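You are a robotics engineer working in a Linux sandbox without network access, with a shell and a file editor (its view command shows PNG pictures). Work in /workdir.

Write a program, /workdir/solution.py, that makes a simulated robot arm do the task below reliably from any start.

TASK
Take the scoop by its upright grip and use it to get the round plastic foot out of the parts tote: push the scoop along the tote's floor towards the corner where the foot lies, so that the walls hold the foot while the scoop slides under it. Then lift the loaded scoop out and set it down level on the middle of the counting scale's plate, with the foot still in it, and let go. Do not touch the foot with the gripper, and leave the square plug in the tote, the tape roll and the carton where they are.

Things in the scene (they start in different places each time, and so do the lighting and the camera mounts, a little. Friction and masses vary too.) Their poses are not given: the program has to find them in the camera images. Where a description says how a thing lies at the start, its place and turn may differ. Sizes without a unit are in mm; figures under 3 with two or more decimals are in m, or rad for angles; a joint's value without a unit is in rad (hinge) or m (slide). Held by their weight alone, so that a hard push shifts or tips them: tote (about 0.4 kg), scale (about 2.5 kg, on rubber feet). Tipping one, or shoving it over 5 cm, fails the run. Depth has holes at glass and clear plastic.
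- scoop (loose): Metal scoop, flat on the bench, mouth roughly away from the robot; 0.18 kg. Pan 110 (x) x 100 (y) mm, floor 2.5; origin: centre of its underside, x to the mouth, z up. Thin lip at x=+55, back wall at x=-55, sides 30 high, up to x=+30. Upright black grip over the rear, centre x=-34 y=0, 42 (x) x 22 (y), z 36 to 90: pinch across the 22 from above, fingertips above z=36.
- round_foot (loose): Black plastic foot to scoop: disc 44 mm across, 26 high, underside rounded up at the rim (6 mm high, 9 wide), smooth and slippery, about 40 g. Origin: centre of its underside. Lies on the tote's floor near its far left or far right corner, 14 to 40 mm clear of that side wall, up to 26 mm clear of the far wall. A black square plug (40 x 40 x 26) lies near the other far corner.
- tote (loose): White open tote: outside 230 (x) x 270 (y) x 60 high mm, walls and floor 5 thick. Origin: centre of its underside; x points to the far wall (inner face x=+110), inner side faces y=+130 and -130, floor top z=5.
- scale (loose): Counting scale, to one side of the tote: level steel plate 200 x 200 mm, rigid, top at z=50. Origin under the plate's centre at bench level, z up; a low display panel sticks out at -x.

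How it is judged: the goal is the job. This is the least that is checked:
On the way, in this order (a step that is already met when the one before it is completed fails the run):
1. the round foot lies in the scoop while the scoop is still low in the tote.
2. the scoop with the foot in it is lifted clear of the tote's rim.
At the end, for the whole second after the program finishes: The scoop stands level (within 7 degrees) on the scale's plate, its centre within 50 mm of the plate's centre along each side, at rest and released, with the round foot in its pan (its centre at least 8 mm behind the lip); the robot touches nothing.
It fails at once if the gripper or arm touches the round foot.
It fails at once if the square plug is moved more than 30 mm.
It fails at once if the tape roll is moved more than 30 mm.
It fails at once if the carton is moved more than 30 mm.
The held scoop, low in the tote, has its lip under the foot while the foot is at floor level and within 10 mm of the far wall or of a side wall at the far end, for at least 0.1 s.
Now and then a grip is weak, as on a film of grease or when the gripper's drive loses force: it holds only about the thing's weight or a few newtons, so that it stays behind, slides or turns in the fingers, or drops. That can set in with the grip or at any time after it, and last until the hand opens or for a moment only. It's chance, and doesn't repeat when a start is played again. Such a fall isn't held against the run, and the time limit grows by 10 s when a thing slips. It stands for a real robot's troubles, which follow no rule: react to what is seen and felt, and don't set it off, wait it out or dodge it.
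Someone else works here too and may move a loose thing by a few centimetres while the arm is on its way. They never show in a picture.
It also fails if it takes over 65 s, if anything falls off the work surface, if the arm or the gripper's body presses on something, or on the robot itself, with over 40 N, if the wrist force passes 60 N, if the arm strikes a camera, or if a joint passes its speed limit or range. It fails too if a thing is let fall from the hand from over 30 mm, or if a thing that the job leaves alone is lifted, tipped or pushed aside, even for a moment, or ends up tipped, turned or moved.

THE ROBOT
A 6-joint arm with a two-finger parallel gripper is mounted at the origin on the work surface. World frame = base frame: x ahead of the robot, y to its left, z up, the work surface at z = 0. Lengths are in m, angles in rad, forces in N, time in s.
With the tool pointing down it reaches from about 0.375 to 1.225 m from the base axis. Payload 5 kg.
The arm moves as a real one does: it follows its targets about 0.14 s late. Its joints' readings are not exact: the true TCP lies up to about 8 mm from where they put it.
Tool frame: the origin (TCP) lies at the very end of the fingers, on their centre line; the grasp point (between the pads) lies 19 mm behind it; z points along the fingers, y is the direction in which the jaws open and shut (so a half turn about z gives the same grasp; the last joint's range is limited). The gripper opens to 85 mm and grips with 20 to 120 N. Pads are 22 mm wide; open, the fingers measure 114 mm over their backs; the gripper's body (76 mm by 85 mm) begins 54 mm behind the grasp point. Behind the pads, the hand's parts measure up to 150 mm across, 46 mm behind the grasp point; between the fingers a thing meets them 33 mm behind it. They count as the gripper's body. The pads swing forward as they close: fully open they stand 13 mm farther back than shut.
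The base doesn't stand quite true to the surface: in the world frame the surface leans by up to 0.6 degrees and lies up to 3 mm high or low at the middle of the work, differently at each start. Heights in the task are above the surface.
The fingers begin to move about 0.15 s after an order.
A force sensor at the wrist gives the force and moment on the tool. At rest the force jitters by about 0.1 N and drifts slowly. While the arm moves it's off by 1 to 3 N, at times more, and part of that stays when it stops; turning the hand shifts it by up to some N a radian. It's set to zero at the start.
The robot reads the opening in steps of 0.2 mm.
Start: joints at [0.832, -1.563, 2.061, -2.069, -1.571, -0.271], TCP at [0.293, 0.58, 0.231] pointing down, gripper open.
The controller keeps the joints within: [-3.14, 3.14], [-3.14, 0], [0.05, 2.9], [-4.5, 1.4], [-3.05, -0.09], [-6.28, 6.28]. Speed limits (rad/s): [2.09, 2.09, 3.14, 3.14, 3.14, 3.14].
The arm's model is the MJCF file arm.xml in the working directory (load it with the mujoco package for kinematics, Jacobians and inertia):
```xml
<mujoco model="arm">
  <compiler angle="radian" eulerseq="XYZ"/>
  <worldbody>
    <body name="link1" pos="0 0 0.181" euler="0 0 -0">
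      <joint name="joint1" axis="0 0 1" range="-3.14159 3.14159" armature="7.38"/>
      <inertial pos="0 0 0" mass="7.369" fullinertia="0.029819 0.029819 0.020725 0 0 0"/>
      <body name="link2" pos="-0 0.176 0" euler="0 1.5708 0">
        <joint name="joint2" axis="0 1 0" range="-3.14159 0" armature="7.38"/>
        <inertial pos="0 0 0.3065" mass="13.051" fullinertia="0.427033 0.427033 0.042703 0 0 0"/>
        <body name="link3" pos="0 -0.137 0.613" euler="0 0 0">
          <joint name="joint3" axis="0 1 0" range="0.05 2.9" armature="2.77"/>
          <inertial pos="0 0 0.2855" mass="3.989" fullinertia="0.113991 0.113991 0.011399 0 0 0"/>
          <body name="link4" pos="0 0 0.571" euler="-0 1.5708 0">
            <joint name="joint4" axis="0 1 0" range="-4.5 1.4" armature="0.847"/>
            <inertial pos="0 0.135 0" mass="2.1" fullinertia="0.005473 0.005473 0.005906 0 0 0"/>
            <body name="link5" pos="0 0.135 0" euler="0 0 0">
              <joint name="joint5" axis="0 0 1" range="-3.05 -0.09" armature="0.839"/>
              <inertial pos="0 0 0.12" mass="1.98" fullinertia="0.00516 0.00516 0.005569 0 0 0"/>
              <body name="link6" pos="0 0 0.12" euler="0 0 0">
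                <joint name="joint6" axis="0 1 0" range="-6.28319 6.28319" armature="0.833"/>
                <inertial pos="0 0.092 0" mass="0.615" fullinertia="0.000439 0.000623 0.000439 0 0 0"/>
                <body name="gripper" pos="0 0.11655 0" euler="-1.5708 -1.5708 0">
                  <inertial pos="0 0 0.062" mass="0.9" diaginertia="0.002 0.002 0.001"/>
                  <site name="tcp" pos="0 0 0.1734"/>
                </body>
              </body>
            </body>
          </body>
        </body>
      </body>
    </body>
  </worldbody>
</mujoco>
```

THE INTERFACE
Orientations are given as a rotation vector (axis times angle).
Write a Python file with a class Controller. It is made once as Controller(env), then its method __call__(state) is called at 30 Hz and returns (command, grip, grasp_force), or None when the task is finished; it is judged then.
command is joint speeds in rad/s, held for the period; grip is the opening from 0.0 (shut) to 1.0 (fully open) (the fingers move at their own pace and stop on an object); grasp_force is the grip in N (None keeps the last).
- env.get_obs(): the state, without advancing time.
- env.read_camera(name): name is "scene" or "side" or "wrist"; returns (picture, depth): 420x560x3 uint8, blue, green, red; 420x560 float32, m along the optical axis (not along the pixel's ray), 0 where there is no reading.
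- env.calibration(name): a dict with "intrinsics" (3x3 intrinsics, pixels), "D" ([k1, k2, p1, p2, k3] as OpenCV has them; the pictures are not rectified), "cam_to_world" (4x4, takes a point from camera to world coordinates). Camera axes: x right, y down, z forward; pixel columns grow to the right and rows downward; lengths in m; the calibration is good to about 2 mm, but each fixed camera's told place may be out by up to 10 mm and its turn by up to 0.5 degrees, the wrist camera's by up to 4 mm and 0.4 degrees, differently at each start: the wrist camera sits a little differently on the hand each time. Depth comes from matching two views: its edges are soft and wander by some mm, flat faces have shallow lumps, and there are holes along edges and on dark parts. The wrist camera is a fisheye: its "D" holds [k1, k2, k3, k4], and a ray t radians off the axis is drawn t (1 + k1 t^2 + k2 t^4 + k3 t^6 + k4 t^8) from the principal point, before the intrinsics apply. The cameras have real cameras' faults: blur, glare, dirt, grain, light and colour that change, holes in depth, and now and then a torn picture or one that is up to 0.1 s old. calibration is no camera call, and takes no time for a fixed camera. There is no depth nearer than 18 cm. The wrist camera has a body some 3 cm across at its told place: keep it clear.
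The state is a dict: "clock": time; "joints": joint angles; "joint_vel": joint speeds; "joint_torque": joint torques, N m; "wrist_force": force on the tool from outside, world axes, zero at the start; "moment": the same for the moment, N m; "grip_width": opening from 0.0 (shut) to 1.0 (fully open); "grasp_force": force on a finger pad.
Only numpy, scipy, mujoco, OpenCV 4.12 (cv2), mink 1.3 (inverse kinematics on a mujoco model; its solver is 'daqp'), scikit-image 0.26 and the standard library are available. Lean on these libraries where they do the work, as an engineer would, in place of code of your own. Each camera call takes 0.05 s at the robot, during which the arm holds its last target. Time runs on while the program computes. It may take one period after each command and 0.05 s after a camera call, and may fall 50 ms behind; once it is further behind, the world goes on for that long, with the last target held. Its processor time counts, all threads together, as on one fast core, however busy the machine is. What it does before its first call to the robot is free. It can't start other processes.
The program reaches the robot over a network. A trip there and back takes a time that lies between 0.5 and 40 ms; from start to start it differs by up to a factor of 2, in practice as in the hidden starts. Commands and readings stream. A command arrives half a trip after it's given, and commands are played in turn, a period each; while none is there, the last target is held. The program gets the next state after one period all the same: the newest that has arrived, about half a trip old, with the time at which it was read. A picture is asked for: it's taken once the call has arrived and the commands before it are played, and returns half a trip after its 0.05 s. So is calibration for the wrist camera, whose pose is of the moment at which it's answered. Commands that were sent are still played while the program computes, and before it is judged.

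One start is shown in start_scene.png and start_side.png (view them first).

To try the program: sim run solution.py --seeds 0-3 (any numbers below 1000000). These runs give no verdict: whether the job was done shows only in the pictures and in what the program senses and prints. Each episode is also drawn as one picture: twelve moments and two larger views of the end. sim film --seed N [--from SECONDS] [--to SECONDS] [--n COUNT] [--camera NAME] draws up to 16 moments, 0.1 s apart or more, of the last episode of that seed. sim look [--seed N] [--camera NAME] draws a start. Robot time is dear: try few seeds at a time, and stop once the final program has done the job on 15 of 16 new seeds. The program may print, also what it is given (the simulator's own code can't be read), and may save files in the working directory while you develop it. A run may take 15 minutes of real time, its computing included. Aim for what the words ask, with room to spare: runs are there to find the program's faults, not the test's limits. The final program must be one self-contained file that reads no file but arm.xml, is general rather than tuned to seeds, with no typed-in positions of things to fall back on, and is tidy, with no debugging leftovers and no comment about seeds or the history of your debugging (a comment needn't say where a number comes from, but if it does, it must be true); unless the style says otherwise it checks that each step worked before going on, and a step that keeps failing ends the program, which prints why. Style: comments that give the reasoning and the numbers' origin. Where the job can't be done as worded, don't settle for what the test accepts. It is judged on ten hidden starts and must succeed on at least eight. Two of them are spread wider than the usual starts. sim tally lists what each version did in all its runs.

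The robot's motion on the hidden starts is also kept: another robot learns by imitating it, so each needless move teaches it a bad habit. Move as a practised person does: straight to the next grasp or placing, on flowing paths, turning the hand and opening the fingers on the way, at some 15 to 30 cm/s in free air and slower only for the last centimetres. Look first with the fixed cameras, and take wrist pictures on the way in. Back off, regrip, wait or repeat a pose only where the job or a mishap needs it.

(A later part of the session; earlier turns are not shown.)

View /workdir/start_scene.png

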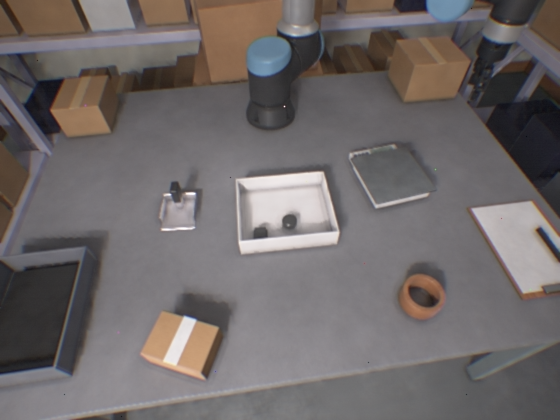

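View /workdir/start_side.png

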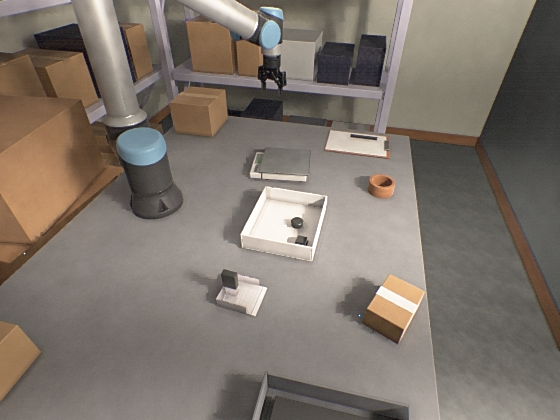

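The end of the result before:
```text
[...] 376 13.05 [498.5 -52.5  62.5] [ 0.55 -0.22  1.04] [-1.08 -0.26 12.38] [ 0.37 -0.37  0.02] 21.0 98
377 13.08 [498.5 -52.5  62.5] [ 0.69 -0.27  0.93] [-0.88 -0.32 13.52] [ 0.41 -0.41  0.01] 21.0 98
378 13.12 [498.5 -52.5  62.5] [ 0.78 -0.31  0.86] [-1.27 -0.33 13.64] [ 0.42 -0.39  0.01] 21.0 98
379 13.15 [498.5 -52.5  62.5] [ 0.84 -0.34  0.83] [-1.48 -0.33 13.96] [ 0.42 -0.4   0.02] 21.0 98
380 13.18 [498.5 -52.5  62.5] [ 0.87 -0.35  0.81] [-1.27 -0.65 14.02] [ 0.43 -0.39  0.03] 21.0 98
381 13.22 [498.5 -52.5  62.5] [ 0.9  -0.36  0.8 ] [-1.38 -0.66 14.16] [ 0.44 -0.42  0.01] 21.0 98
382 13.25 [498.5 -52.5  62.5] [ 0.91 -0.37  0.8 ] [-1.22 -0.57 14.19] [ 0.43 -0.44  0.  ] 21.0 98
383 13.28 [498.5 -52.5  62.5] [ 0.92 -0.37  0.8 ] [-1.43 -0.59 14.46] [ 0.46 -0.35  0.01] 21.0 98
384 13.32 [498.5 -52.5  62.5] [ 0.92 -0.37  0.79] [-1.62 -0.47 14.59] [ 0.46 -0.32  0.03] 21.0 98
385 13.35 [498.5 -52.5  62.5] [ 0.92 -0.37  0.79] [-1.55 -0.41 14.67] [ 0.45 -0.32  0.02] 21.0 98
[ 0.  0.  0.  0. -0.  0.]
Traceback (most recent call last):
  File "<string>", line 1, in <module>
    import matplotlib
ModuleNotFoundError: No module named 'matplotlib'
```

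```bash
cd /workdir; cat > p1.py <<'E'
"""Scoop the round foot out of the tote and set the loaded scoop on the scale.

The fixed cameras say roughly where everything is. The wrist camera then
measures each thing on the way in, and the scoop in the fingers too, so that
errors of the joints and of the camera's mount cancel between scoop and tote.
Contact with the tote's floor and the scale's plate is felt with the wrist.

Units are m, rad, N and s. Poses are 4x4 matrices. The scoop's frame is moved
to the middle of its lip, since that is the point that has to be steered.
"""
from collections import deque, namedtuple

import cv2
import mink
import mujoco
import numpy as np
from numpy.linalg import inv, norm
from scipy.spatial.transform import Rotation

cv2.setNumThreads(1)  # all threads' processor time is charged


# ---------------------------------------------------------------- geometry

def frame(x=0.0, y=0.0, z=0.0, yaw=0.0, pitch=0.0, roll=0.0):
    """Pose from position and angles. Positive pitch is nose down."""
    pose = np.eye(4)
    pose[:3, :3] = Rotation.from_euler("ZYX", [yaw, pitch, roll]).as_matrix()
    pose[:3, 3] = x, y, z
    return pose


def coords(pose):
    """The inverse of frame()."""
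    return np.r_[pose[:3, 3], Rotation.from_matrix(pose[:3, :3]).as_euler("ZYX")]


def apply(pose, points):
    return np.asarray(points) @ pose[:3, :3].T + pose[:3, 3]


def grid(xs, ys, z):
    x, y = np.meshgrid(xs, ys, indexing="ij")
    return np.dstack([x, y, np.full_like(x, z)])


def faces(boxes, shift_x=0.0):
    """Corners and normals of the top and side faces of boxes, each given as
    (x0, x1, y0, y1, z0, z1) in mm."""
    rows = []
    for box in boxes:
        ends = np.reshape(box, (3, 2)).T / 1000 + [shift_x, 0, 0]
        for axis, side in ((0, 0), (0, 1), (1, 0), (1, 1), (2, 1)):
            low, high = ends.copy()
            low[axis] = high[axis] = ends[side, axis]
            rows.append((low, high, np.eye(3)[axis] * (2 * side - 1)))
    return np.array(rows).transpose(1, 0, 2)


# ------------------------------------- the things (sizes as the task gives)

PAN_LENGTH, PAN_HALF, PAN_FLOOR = 0.110, 0.050, 0.0025
GRIP_X = -0.089                      # the grip's centre, from the lip
TOTE_X, TOTE_Y = 0.110, 0.130        # inner faces of the walls
TOTE_FLOOR, TOTE_RIM = 0.005, 0.060
PLATE_Z = 0.050
FOOT_RADIUS, PLUG_HALF, PART_HEIGHT = 0.022, 0.020, 0.026


# Each relief gives the height that a thing shows from above at (x, y), and
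# where that is worth comparing. Thin walls are drawn wider and lower than they
# are, and a band along edges is left out, because depth is smeared there.
def tote_relief(x, y):
    out = np.maximum(abs(x) - 0.1125, abs(y) - 0.1325)
    rim = abs(out) < 0.006
    return np.where(rim, 0.052, 0.008), rim | ((out < -0.02) & (x < 0.03))


def scale_relief(x, y):
    out = np.maximum(abs(x), abs(y)) - 0.1
    around = (out > 0.008) & (out < 0.02) & (x > -0.08)   # not over the display
    return np.where(out < 0, 0.052, 0.005), (out < 0) | around


def scoop_relief(x, y):
    grip = (abs(x - GRIP_X) < 0.021) & (abs(y) < 0.011)
    side = (abs(abs(y) - 0.049) < 0.005) & (x > -0.11) & (x < -0.025)
    low = (x < 0.005) & (((x > -0.055) & (abs(y) < 0.036))
                         | ((x > -0.015) & (abs(y) < 0.055)))
    return np.select([grip, side], [0.085, 0.028], 0.005), grip | side | low


# radius: bounds the relief; probes: surface points that confirm a fitted pose.
Model = namedtuple("Model", "relief radius faces probes")
TOTE = Model(
    tote_relief, 0.185,
    faces([(-115, 115, -135, 135, 0, 5),
           (110, 115, -135, 135, 0, 60), (-115, -110, -135, 135, 0, 60),
           (-115, 115, 130, 135, 0, 60), (-115, 115, -135, -130, 0, 60)]),
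    np.vstack([grid(np.linspace(-0.1, 0.1, 12), [-TOTE_Y, TOTE_Y], 0.045).reshape(-1, 3),
               grid([-TOTE_X, TOTE_X], np.linspace(-0.12, 0.12, 12), 0.045).reshape(-1, 3)]))
SCALE = Model(
    scale_relief, 0.17, faces([(-100, 100, -100, 100, 45, 50)]),
    grid(*[np.linspace(-0.085, 0.085, 9)] * 2, PLATE_Z).reshape(-1, 3))
# The taper of the lip (two steps here) and the post under the grip are
# estimated from wrist pictures.
SCOOP = Model(
    scoop_relief, 0.125,
    faces([(-55, 43, -50, 50, 0, 2.5), (43, 49, -50, 50, 0, 2), (49, 55, -50, 50, 0, 1),
           (-55, -52.5, -50, 50, 0, 30),
           (-55, 30, 47.5, 50, 0, 30), (-55, 30, -50, -47.5, 0, 30),
           (-55, -22, -8, 8, 0, 36), (-55, -13, -11, 11, 36, 90)], shift_x=-0.055),
    grid(np.linspace(-0.06, -0.01, 7), np.linspace(-0.04, 0.04, 9), PAN_FLOOR).reshape(-1, 3))
GROUND = faces([(-200, 200, -200, 200, 0, 0)])[:, -1:]   # what a thing stands on


# -------------------------------------------------------------- perception

CELL = 0.005        # of height maps
FINE_CELL = 0.001   # of the pictures in which the foot and the plug are sought
# Where the fixed cameras search: the bench in front of the arm.
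BENCH_LOW, BENCH_HIGH = np.array([0.15, -0.7]), np.array([0.95, 0.7])


class Lens:
    """A camera's mapping between pixels and rays."""

    def __init__(self, calibration, fisheye):
        self.matrix = np.asarray(calibration["intrinsics"], float)
        self.distortion = np.asarray(calibration["D"], float)
        self.fisheye = fisheye
        # Every second pixel is plenty for the point clouds.
        pixels = np.stack(np.meshgrid(np.arange(0.0, 560, 2), np.arange(0.0, 420, 2)), -1)
        rays = (cv2.fisheye if fisheye else cv2).undistortPoints(
            pixels.reshape(-1, 1, 2), self.matrix, self.distortion)
        self.rays = np.c_[rays[:, 0], np.ones(len(rays))]

    def project(self, points):
        rays = np.ascontiguousarray(points / points[:, 2:])
        if self.fisheye:
            return cv2.fisheye.distortPoints(
                rays[:, None, :2].copy(), self.matrix, self.distortion)[:, 0]
        return cv2.projectPoints(
            rays, np.zeros(3), np.zeros(3), self.matrix, self.distortion)[0][:, 0]


class View:
    """One picture with its depth, placed in the world."""

    def __init__(self, lens, picture, depth, pose):
        self.lens, self.depth, self.pose = lens, depth, pose
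        self.grey = cv2.cvtColor(picture, cv2.COLOR_BGR2GRAY).astype(np.float32)
        ranges = depth[::2, ::2].reshape(-1, 1)
        self.points = apply(pose, (lens.rays * ranges)[ranges[:, 0] > 0])

    def eye(self, pose):
        """The camera's place in the frame of `pose`."""
        return apply(inv(pose), self.pose[:3, 3])

    def sample(self, pose, points):
        """For a 2-D array of points in the frame of `pose`: the grey value
        there (NaN outside the picture), and the surface point that the depth
        shows along the same ray (NaN at holes)."""
        local = apply(inv(self.pose) @ pose, points)
        pixels = self.lens.project(local.reshape(-1, 3))
        pixels = pixels.reshape(*points.shape[:2], 2).astype(np.float32)
        grey = cv2.remap(self.grey, pixels, None, cv2.INTER_LINEAR, borderValue=np.nan)
        depth = cv2.remap(self.depth, pixels, None, cv2.INTER_NEAREST)
        stretch = np.where(depth > 0, depth, np.nan) / local[..., 2]
        return grey, apply(inv(pose) @ self.pose, local * stretch[..., None])

    def support(self, model, pose, tolerance=0.004):
        """The share of a model's probes at which the depth shows a surface."""
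        _, seen = self.sample(pose, model.probes[None])
        return np.mean(norm(seen[0] - model.probes, axis=1) < tolerance)


def bench_plane(points):
    """(a, b, c) of the bench's z = a x + b y + c, fitted in a narrowing band."""
    points = points[abs(points[:, 2]) < 0.035][::5]
    rows = np.c_[points[:, :2], np.ones(len(points))]
    plane = np.array([0, 0, np.median(points[:, 2])])
    for band in (0.015, 0.008, 0.005, 0.004):
        near = abs(rows @ plane - points[:, 2]) < band
        plane = np.linalg.lstsq(rows[near], points[near, 2], rcond=None)[0]
    return plane


class HeightMap:
    """The highest point seen in each cell, negative where none was seen."""

    def __init__(self, points, low, high, ceiling=0.12):
        self.low = low
        shape = np.ceil((high - low) / CELL).astype(int)
        cells = np.floor((points[:, :2] - low) / CELL).astype(int)
        keep = ((cells >= 0) & (cells < shape)).all(axis=1) & (points[:, 2] < ceiling)
        heights = np.full(shape, -1, np.float32)
        np.maximum.at(heights, tuple(cells[keep].T),
                      np.maximum(points[keep, 2], 0).astype(np.float32))
        # Far from a camera the points lie more than a cell apart.
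        self.heights = np.where(heights < 0, cv2.dilate(heights, np.ones((3, 3))), heights)

    def find(self, model, yaws):
        """(x, y, yaw) at which a model's relief fits best. Each seen cell earns
        (20 mm)^2 less its squared error, so that unseen cells are neutral."""
        half = int(model.radius / CELL)
        steps = np.arange(-half, half + 1) * CELL
        x, y = np.meshgrid(steps, steps, indexing="ij")
        seen = (self.heights >= 0).astype(np.float32)
        heights = self.heights * seen
        layers = np.dstack([seen, heights, heights ** 2])
        best = (-np.inf,)
        for yaw in yaws:
            cos, sin = np.cos(yaw), np.sin(yaw)
            relief, mask = model.relief(cos * x + sin * y, cos * y - sin * x)
            weights = np.dstack([(0.02 ** 2 - relief ** 2) * mask, 2 * relief * mask, -1.0 * mask])
            score = cv2.matchTemplate(layers, weights.astype(np.float32), cv2.TM_CCORR)
            _, top, _, (col, row) = cv2.minMaxLoc(score)
            if top > best[0]:
                best = top, *(self.low + (np.array([row, col]) + half + 0.5) * CELL), yaw
        return best[1:]

    def highest_between(self, start, end, half_width):
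        """The height of the tallest thing in a corridor."""
        corridor = np.zeros(self.heights.shape, np.uint8)
        ends = [tuple(int(i) for i in (p[:2] - self.low)[::-1] / CELL) for p in (start, end)]
        cv2.line(corridor, *ends, 1, int(2 * half_width / CELL))
        return float(cv2.medianBlur(self.heights, 3)[corridor > 0].max(initial=0))


def refine(view, model, pose, standing=True, noise=0.001):
    """Fit a model's faces to the depth points near it (ICP with Cauchy weights
    that narrow to the depth's noise). Faces turned from the camera are left
    out, so a thin wall can't be taken for its own other side."""
    low, high, normal = np.hstack([model.faces, GROUND]) if standing else model.faces
    facing = ((view.eye(pose) - low) * normal).sum(axis=1) > 0
    low, high, normal = low[facing], high[facing], normal[facing]
    local = apply(inv(pose), view.points)
    near = ((local > model.faces[0].min(axis=0) - 0.012)
            & (local < model.faces[1].max(axis=0) + 0.012)).all(axis=1)
    points = view.points[near][::1 + near.sum() // 2500]
    damping = np.diag([0.3] * 3 + [0.003] * 3)   # holds what the view leaves open
    for width in np.geomspace(0.008, noise, 12):
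        local = apply(inv(pose), points)
        gaps = local[:, None] - np.clip(local[:, None], low, high)
        nearest = np.einsum("ijk,ijk->ij", gaps, gaps).argmin(axis=1)
        gap = gaps[np.arange(len(local)), nearest]
        distance = norm(gap, axis=1) + 1e-9
        direction = gap / distance[:, None]
        jacobian = np.c_[direction, np.cross(local, direction)]
        weighted = jacobian.T / (1 + (distance / width) ** 2) ** 2
        step = np.linalg.solve(weighted @ jacobian + damping, weighted @ distance)
        pose = pose @ frame(*step[:3], *step[:2:-1])
    return pose


def locate(view, model, guess, turn, reach=0.06, ceiling=0.12):
    """Find a standing thing within `reach` and `turn` of a guessed pose."""
    half = np.full(2, model.radius + reach)
    heights = HeightMap(apply(inv(guess), view.points), -half, half, ceiling)
    x, y, yaw = heights.find(model, np.linspace(-turn, turn, 1 + 2 * round(turn / 0.07)))
    return refine(view, model, guess @ frame(x, y, yaw=yaw))


Part = namedtuple("Part", "score place half_width")   # score: m^2 of outline matched


def match_part(evidence, points, eye, near, square):
    """Fit the foot or the plug to a picture rectified at the height of their
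    tops. `evidence` is +1 on a part, -1 off it and 0 where hidden. The outline
    is the top face swept towards the camera, as its side shows there too."""
    sweep = (eye[:2] - near) * PART_HEIGHT / (eye[2] - points[0, 0, 2] + PART_HEIGHT)
    angles = np.linspace(0, 2 * np.pi, 4 if square else 32, endpoint=False)
    radius = PLUG_HALF * np.sqrt(2) if square else FOOT_RADIUS
    half = int((radius + abs(sweep).max()) / FINE_CELL) + 2
    allowed = (norm(points[..., :2] - near, axis=2) < 0.035).astype(np.uint8)
    best = Part(-np.inf, near, radius)
    for yaw in np.arange(0, np.pi / 2, np.pi / 18) if square else [0]:
        top = radius * np.c_[np.cos(angles + yaw), np.sin(angles + yaw)]
        # The foot's rounded underside shows only three quarters of its side.
        outline = np.vstack([top, top + sweep * (1 if square else 0.75)])
        corners = np.round((outline[:, ::-1] / FINE_CELL + half) * 16).astype(np.int32)
        shape = np.zeros((2 * half + 1,) * 2, np.float32)
        cv2.fillConvexPoly(shape, cv2.convexHull(corners), 1, shift=4)
        score = cv2.filter2D(evidence, -1, shape, borderType=cv2.BORDER_CONSTANT)
        _, top_score, _, (col, row) = cv2.minMaxLoc(score, allowed)
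        if top_score * FINE_CELL ** 2 > best.score:
            best = Part(top_score * FINE_CELL ** 2, points[row, col, :2], top[:, 1].max())
    return best


def crossing(points, eye, z):
    """Where the rays from `eye` through `points` cross the height z."""
    return points + (eye - points) * (z - points[..., 2:]) / (eye[2] - points[..., 2:])


def find_parts(view, tote, scoop=None):
    """The foot and the plug in the tote's frame (None if not seen), and by how
    much that naming fits better than the other way round."""
    points = grid(np.arange(-TOTE_X, TOTE_X, FINE_CELL), np.arange(-TOTE_Y, TOTE_Y, FINE_CELL),
                  TOTE_FLOOR + PART_HEIGHT)
    eye = view.eye(tote)
    grey, seen = view.sample(tote, points)
    over_rim = (abs(crossing(points, eye, TOTE_RIM)[..., :2]) < [TOTE_X, TOTE_Y]).all(axis=2)
    visible = over_rim & np.isfinite(grey)
    if scoop is not None:
        # The held scoop, with its sides, and the black fingers behind it.
        on_pan = crossing(apply(inv(scoop) @ tote, points), view.eye(scoop), 0)
        x, y = on_pan[..., 0], abs(on_pan[..., 1])
        visible &= (x > 0.002) | ((y > np.where(x > -0.02, 0.053, 0.068)) & (x > -0.09))
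    if visible.mean() < 0.05:
        return None, None, 0.0
    black, white = np.percentile(grey[visible], [1, 70])
    evidence = np.clip((0.45 - (grey - black) / (white - black + 1)) / 0.15, -1, 1)
    if view.lens.fisheye:   # only the wrist's depth is sharp enough to rule out shadows
        evidence[seen[..., 2] < TOTE_FLOOR + 0.004] = -1
    evidence = np.where(visible, evidence, 0).astype(np.float32)

    blobs = cv2.blur(evidence, (25, 25))
    fits = []
    for _ in range(2):
        near = points[np.unravel_index(blobs.argmax(), blobs.shape)][:2]
        fits.append([match_part(evidence, points, eye, near, square) for square in (False, True)])
        blobs[norm(points[..., :2] - fits[-1][0].place, axis=2) < 0.04] = -1
    namings = sorted([(fits[0][0], fits[1][1]), (fits[1][0], fits[0][1])],
                     key=lambda pair: -pair[0].score - pair[1].score)
    lead = sum(part.score for part in namings[0]) - sum(part.score for part in namings[1])
    # A whole top is some 1500 mm^2; less than a third of that is no sighting.
    foot, plug = (part if part.score > 450e-6 else None for part in namings[0])
    return foot, plug, lead


def foot_in_pan(view, scoop):
    """The foot's centre in the scoop's frame, or None. Shaded steel can be as
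    dark as the foot, so this goes by depth: the foot is where the pan's floor
    is not seen (its own top is mostly too near to give a reading)."""
    points = grid(np.arange(-0.09, 0.025, FINE_CELL), np.arange(-PAN_HALF, PAN_HALF, FINE_CELL),
                  PAN_FLOOR + PART_HEIGHT)
    eye = view.eye(scoop)
    _, seen = view.sample(scoop, points)
    x, y, _ = crossing(points, eye, PAN_FLOOR).transpose(2, 0, 1)
    open_floor = (x < 0) & (x > -0.062) & (abs(y) < 0.042)   # clear of grip and sides
    evidence = (np.where(seen[..., 2] < 0.008, -1, 1) * open_floor).astype(np.float32)
    blobs = cv2.blur(evidence, (25, 25))
    near = points[np.unravel_index(blobs.argmax(), blobs.shape)][:2]
    foot = match_part(evidence, points, eye, near, square=False)
    return foot.place if foot.score > 250e-6 else None


def survey(views):
    """Height map and rough poses of the tote, the scale and the scoop, from the
    fixed cameras. Each camera's heights are taken from its own view of the
    bench, which removes most of its calibration error."""
    clouds, planes = [], []
    for view in views:
        inside = ((view.points[:, :2] > BENCH_LOW) & (view.points[:, :2] < BENCH_HIGH)).all(axis=1)
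        points = view.points[inside]
        plane = bench_plane(points)
        points[:, 2] -= points[:, :2] @ plane[:2] + plane[2]
        clouds.append(points)
        planes.append(plane)
    heights = HeightMap(np.vstack(clouds), BENCH_LOW - 0.05, BENCH_HIGH + 0.05)
    poses = []
    for model, turn, count in ((TOTE, 0.63, 19), (SCALE, 0.63, 13), (SCOOP, 1.05, 15)):
        x, y, yaw = heights.find(model, np.linspace(-turn, turn, count))
        poses.append(frame(x, y, np.mean(planes, axis=0) @ [x, y, 1], yaw))
    return heights, *poses
E
cat > t1.py <<'E'
import pickle,time,sys
from p1 import *
np.set_printoptions(precision=1,suppress=True,linewidth=200)
def pc(T): c=coords(T); return np.r_[c[:3]*1e3,np.degrees(c[3:])]
def pp(p): return None if p is None else (round(p.score*1e6),p.place*1e3,round(p.half_width*1e3))
if __name__=='__main__':
 for s in range(12):
    d=pickle.load(open(f'data/s{s}.pkl','rb')); L={n:Lens(d[n],False) for n in('scene','side')}
    t=time.process_time(); V=[View(L[n],*d[n,0],d[n]['cam_to_world']) for n in L]
    H,to,sc,sp=survey(V); t1=time.process_time()
    print(s,pc(to)[:4],pc(sc)[:4],pc(sp)[:4],round(t1-t,2))
    for v in V:
        t=time.process_time();T=refine(v,TOTE,to,noise=.004); t1=time.process_time(); f,p,l=find_parts(v,T)
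        print('    ',pc(T),pp(f),pp(p),round(l*1e6),'sup %.2f %.2f %.2f'%(v.support(TOTE,T,.012),v.support(SCALE,sc,.015),v.support(SCOOP,sp,.015)),round(t1-t,3),round(time.process_time()-t1,3))
 for s in (3,4,5):
    log,pics,info=pickle.load(open(f'data/e{s}.pkl','rb')); L=Lens(pics[0][2],True); to,sc,sp,c=info
    g=frame(sp[0],sp[1],c@[sp[0],sp[1],1],sp[2])@frame(.055); to=frame(to[0],to[1],c@[to[0],to[1],1],to[2])
    for tag,im,cal,*_ in pics:
        v=View(L,*im,cal['cam_to_world']); t=time.process_time()
        if tag in('hover','low','pre','held'):
            S=locate(v,SCOOP,g,.5); print(s,tag,pc(S),v.support(SCOOP,S),round(time.process_time()-t,3),pc(inv(v.pose@frame(roll=np.pi))@S)); h=inv(v.pose)@S
        else:
            S=refine(v,SCOOP,v.pose@h,False); print(s,tag,pc(S),v.support(SCOOP,S),pc(inv(v.pose@frame(roll=np.pi))@S),foot_in_pan(v,S))
            if tag!='lift':
                t=time.process_time();T=locate(v,TOTE,to,.1,ceiling=.07); f,p,l=find_parts(v,T,S); print('      tote',pc(T),v.support(TOTE,T),pp(f),pp(p),round(l*1e6),round(time.process_time()-t,3),'lip',pc(inv(T)@S))
E
export OMP_NUM_THREADS=1 OPENBLAS_NUM_THREADS=1; python t1.py
```

```text
0 [632.5  -7.5   7.2  -8. ] [ 547.5 -327.5    4.1   -6. ] [507.5 442.5  13.1  17.2] 0.68
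     [634.7  -7.5  12.   -9.5   0.3   0.7] (1361, array([ 58., -46.]), 22) (1070, array([90., 90.]), 27) 289 sup 0.77 1.00 0.89 0.051 0.226
     [639.5  -8.1   7.3  -9.9  -0.4   1.4] (1697, array([ 55., -57.]), 22) (2150, array([85., 80.]), 27) 27 sup 0.71 0.99 0.59 0.028 0.204
1 [472.5  32.5  -2.7   8. ] [412.5 322.5  -2.    6. ] [ 442.5 -322.5   -2.4  -17.2] 0.52
     [477.3  30.    1.3   8.6   0.   -0.1] (1137, array([ 56., -78.]), 22) (1053, array([80., 74.]), 24) 125 sup 0.85 1.00 0.92 0.035 0.171
     [473.5  31.6  -1.6   8.    0.4   0.1] (1863, array([71., 68.]), 22) (966, array([ 48., -88.]), 22) 153 sup 0.73 0.70 0.94 0.022 0.196
2 [647.5  32.5  -0.5  -8. ] [ 597.5 -287.5   -4.8    0. ] [572.5 352.5   3.2   8.6] 0.52
     [651.   30.9   0.5  -8.4   0.2   1. ] (1160, array([51., 15.]), 22) (1265, array([84., 85.]), 24) 221 sup 0.88 0.96 0.92 0.038 0.18
     [661.6  29.9   3.6  -8.7  -0.8   1.2] (1485, array([51., 10.]), 22) (2148, array([84., 80.]), 22) 295 sup 0.73 0.99 0.62 0.03 0.184
3 [492.5  17.5  -7.    0. ] [432.5 372.5  -8.4 -12. ] [ 517.5 -307.5   -6.1   -8.6] 0.69
     [495.4  15.8  -1.2   1.6  -0.4   0. ] (1529, array([ 56., -69.]), 22) (1008, array([77., 75.]), 24) 89 sup 0.75 0.98 0.95 0.054 0.219
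     [499.3  18.8  -7.1   1.5  -2.    0.6] (1782, array([67., 65.]), 22) (1379, array([ 49., -80.]), 22) 79 sup 0.73 0.68 0.90 0.041 0.251
4 [612.5 -52.5   3.9  -8. ] [ 547.5 -392.5    4.7    0. ] [567.5 402.5   4.5  17.2] 0.71
     [614.9 -56.1  13.3  -7.9   0.9  -0. ] (1424, array([ 54., -94.]), 22) (901, array([86., 78.]), 22) 260 sup 0.94 0.94 0.83 0.055 0.22
     [615.  -52.7  -0.3  -7.6   0.7   0.9] (818, array([  51., -102.]), 22) (1942, array([80., 74.]), 22) 151 sup 0.71 0.94 0.86 0.041 0.269
5 [577.5 -47.5   3.1  -4. ] [522.5 272.5   6.    0. ] [ 607.5 -347.5    0.5   -8.6] 0.71
     [585.  -59.6   9.9  -3.2  -0.    0.2] (1327, array([44., 78.]), 22) (1557, array([ 74., -73.]), 24) 256 sup 0.81 0.96 1.00 0.053 0.204
     [575.5 -46.6   1.4  -4.    0.1   1.4] (1165, array([37., 73.]), 22) (1335, array([ 68., -82.]), 22) 319 sup 0.73 0.99 1.00 0.041 0.227
6 [577.5  12.5   3.3  -4. ] [ 467.5 -292.5    2.5    0. ] [602.5 422.5   4.5 -17.2] 0.7
     [577.2   0.2   6.4  -2.1   0.3   0. ] (1260, array([84., 92.]), 22) (1580, array([ 73., -97.]), 28) 166 sup 0.77 0.99 0.98 0.053 0.207
     [579.2  10.9   3.7  -3.2  -0.3  -0. ] (2460, array([84., 78.]), 22) (2979, array([85., 86.]), 28) 85 sup 0.71 0.98 0.81 0.039 0.228
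7 [627.5 -42.5   4.3  -4. ] [ 562.5 -387.5    0.6   -6. ] [427.5 427.5   8.8  17.2] 0.7
     [627.2 -41.8   7.6  -5.9   0.2   0.8] (1790, array([ 69., -64.]), 22) (1707, array([77., 96.]), 28) 139 sup 0.85 1.00 0.86 0.061 0.21
     [630.3 -43.3   4.   -4.9  -0.9   0.9] (1951, array([71., 80.]), 22) (1659, array([ 64., -73.]), 22) 127 sup 0.73 1.00 0.75 0.042 0.234
8 [537.5 -72.5  -1.6   8. ] [ 472.5 -422.5    0.5    6. ] [522.5 387.5  -4.   -8.6] 0.69
     [543.6 -70.8  -1.    6.2  -0.2  -0.4] (1165, array([73., 23.]), 22) (1218, array([ 73., -85.]), 22) 1 sup 0.69 0.99 1.00 0.048 0.219
     [532.6 -77.6   2.1   6.    0.7  -0. ] (1581, array([64., 19.]), 22) (1287, array([ 68., -92.]), 28) 440 sup 0.75 0.98 0.76 0.038 0.243
9 [497.5 112.5  -5.3   8. ] [ 417.5 -212.5   -5.9    0. ] [507.5 317.5  -4.6  -8.6] 0.56
     [503.3 103.    0.2   5.7   0.2   0.2] (1159, array([42., 69.]), 22) (1391, array([ 73., -87.]), 24) 252 sup 0.81 0.99 0.94 0.046 0.145
     [500.5 110.7  -4.7   5.6   0.    1. ] (2071, array([38., 63.]), 22) (684, array([ 68., -94.]), 24) 191 sup 0.65 0.98 0.32 0.021 0.166
10 [542.5 -32.5   3.5  -8. ] [ 457.5 -352.5    1.     0. ] [492.5 322.5   7.3 -17.2] 0.61
     [547.  -34.7   6.4  -7.6   0.4   0.5] (1662, array([ 65., -31.]), 22) (1004, array([83., 72.]), 22) 55 sup 0.83 1.00 1.00 0.05 0.218
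     [535.7 -30.6   5.5  -7.    0.8   1.4] (1573, array([ 60., -37.]), 22) (1936, array([78., 68.]), 22) 126 sup 0.79 1.00 0.95 0.04 0.212
11 [542.5 -87.5   2.1  -8. ] [ 482.5 -402.5    2.8    6. ] [452.5 412.5   0.7   8.6] 0.67
     [542.1 -92.   -0.4  -8.8   0.4  -0.2] (1311, array([39., 27.]), 22) (739, array([ 91., -76.]), 22) 196 sup 0.75 1.00 0.97 0.056 0.242
     [551.  -89.2  10.3  -8.5  -1.1  -0.2] (1874, array([36., 16.]), 22) (1244, array([ 89., -89.]), 22) 302 sup 0.83 1.00 0.43 0.046 0.255
3 hover [ 504.  -291.1    4.6   -9.8   -1.1    0.1] 0.9841269841269841 0.111 [ -32.7   95.4 -293.4   90.1  -19.9    0.1]
3 low [ 504.2 -291.3    4.2   -9.9   -0.9    0.2] 0.9841269841269841 0.121 [ -32.5   78.1 -241.7   90.   -19.7    0.2]
3 pre [ 452.  -347.     3.6  -15.4   -1.6    1.4] 0.8571428571428571 0.124 [  31.4   18.4 -196.    84.2  -20.3    3.2]
3 held [ 480.7 -309.3    4.8  -18.2   -2.1    1. ] 0.9682539682539683 0.131 [ -10.9   38.5 -188.2   81.2  -20.6    3.9]
3 lift [ 495.5 -305.2  101.4  -11.    -1.1    0.3] 1.0 [ -17.3   52.3 -184.5   88.9  -19.9    0.6] None
3 tote [502.5  15.1 122.8  -2.1  -9.7   0.6] 1.0 [ -15.9   52.1 -184.6   87.8  -19.9    0.9] None
      tote [490.7  16.6   4.8   1.7  -0.9   0.3] 0.4166666666666667 (1035, array([71., 77.]), 22) (957, array([ 54., -67.]), 28) 56 0.248 lip [ 13.7  -1.1 117.8  -3.7  -8.8   0.2]
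3 in [482.6  16.4  31.7  -0.8   2.8   0.2] 0.9841269841269841 [ -17.2   52.  -184.5   89.1  -20.     0.5] None
      tote [546.5  15.8   5.    0.4  -0.9   0.3] 0.041666666666666664 (754, array([ -6., -66.]), 22) (498, array([13., 76.]), 22) 48 0.249 lip [-63.4   1.1  27.7  -1.2   3.7  -0.1]
3 floor [482.7  12.2   9.2  -4.1   2.1   0.1] 1.0 [ -13.5   50.6 -184.2   85.5  -20.5    1.8] None
      tote [489.6  16.1   6.6   0.5  -1.    1.8] 0.125 (739, array([ 47., -65.]), 22) None 35 0.253 lip [-6.8 -3.8  2.8 -4.7  2.9 -1.8]
4 hover [574.3 411.3   6.2  21.5  -0.3   0.1] 1.0 0.141 [ -19.5  115.3 -284.9   91.5  -19.1   -0.4]
4 low [573.9 412.1   5.8  21.9  -0.2   0.2] 1.0 0.131 [ -20.4   97.7 -233.3   92.   -19.    -0.4]
4 pre [547.9 396.3   6.2  16.   -1.4   0.6] 0.873015873015873 0.118 [ -14.5   49.  -182.9   85.8  -20.1    2. ]
4 held [547.8 395.5   6.3  13.6  -1.2   0.5] 0.873015873015873 0.118 [ -13.8   48.4 -183.3   83.2  -19.8    2.7]
4 lift [553.8 401.  103.   18.6  -0.5   0.1] 0.9523809523809523 [ -16.9   56.2 -181.5   88.4  -19.3    0.6] None
4 tote [625.9 -55.2 125.1  -9.   -9.1   0.3] 0.9206349206349206 [ -17.5   55.4 -181.7   88.9  -19.3    0.5] None
      tote [668.5 -59.1   6.   -8.   -0.1  -0. ] 0.3333333333333333 (1262, array([  6., -94.]), 22) (1062, array([35., 77.]), 24) 2 0.214 lip [-42.5  -2.1 119.1  -1.1  -9.    0.3]
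4 in [606.8 -52.7  32.8  -9.2   3.6   0.1] 0.9365079365079365 [ -17.3   55.6 -181.6   88.7  -19.2    0.6] None
      tote [627.4 -54.1   5.3  -8.4  -0.1  -0. ] 0.25 None None 52 0.225 lip [-20.6  -1.7  27.6  -0.8   3.6   0.2]
4 floor [607.4 -56.6  11.3 -12.7   2.8  -0.3] 0.9206349206349206 [ -13.9   55.3 -180.8   85.   -19.8    1.7] None
      tote [627.1 -53.3   8.1  -8.1  -0.4   1.4] 0.041666666666666664 None (639, array([  45., -102.]), 22) 264 0.213 lip [-19.   -5.9   3.5  -4.7   3.1  -1.7]
5 hover [ 609.7 -337.7    2.4   -5.1   -0.8    0.2] 1.0 0.117 [ -28.   107.2 -291.7   95.1  -19.5   -1.5]
5 low [ 609.6 -337.5    1.7   -5.2   -0.6    0.1] 0.9841269841269841 0.123 [ -28.2   89.6 -240.4   95.1  -19.3   -1.5]
5 pre [ 579.8 -337.9    2.6   -9.9   -1.5    1.6] 0.8888888888888888 0.111 [ -22.7   41.4 -189.4   90.   -20.3    1.5]
5 held [ 577.9 -345.5    2.7  -13.6   -2.     1.1] 0.8888888888888888 0.121 [ -15.1   40.5 -189.9   86.1  -20.7    2.3]
5 lift [ 590.4 -344.4   98.8   -9.7   -0.8    0.2] 0.9523809523809523 [ -18.1   52.9 -187.1   90.3  -19.6    0. ] None
5 tote [587.4 -53.1 120.3  -0.1  -9.5   0.2] 0.9523809523809523 [ -17.7   52.4 -187.2   89.9  -19.7    0.2] None
      tote [631.8 -56.3   4.6  -4.5  -0.5   0.5] 0.3333333333333333 (516, array([-8., 79.]), 22) (939, array([ 20., -69.]), 24) 66 0.185 lip [-43.6   0.7 116.    4.4  -9.   -0.3]
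5 in [567.  -53.9  29.1  -0.4   3.2   0.1] 0.9682539682539683 [ -16.9   52.5 -187.2   89.5  -19.6    0.3] None
      tote [612.5 -54.3   3.1  -3.1  -0.4   0.4] 0.10416666666666667 (1208, array([ 7., 80.]), 22) None 147 0.236 lip [-45.2  -1.8  26.4   2.6   3.6  -0.2]
5 floor [568.5 -53.5   8.6   0.2   2.2   0. ] 0.9682539682539683 [ -17.8   52.5 -186.1   90.2  -20.5   -0. ] None
      tote [580.4 -52.6   6.   -3.2   1.2   0.6] 0.125 None (1365, array([33., 84.]), 24) 60 0.224 lip [-11.9  -1.5   2.3   3.4   1.1  -0.6]
```

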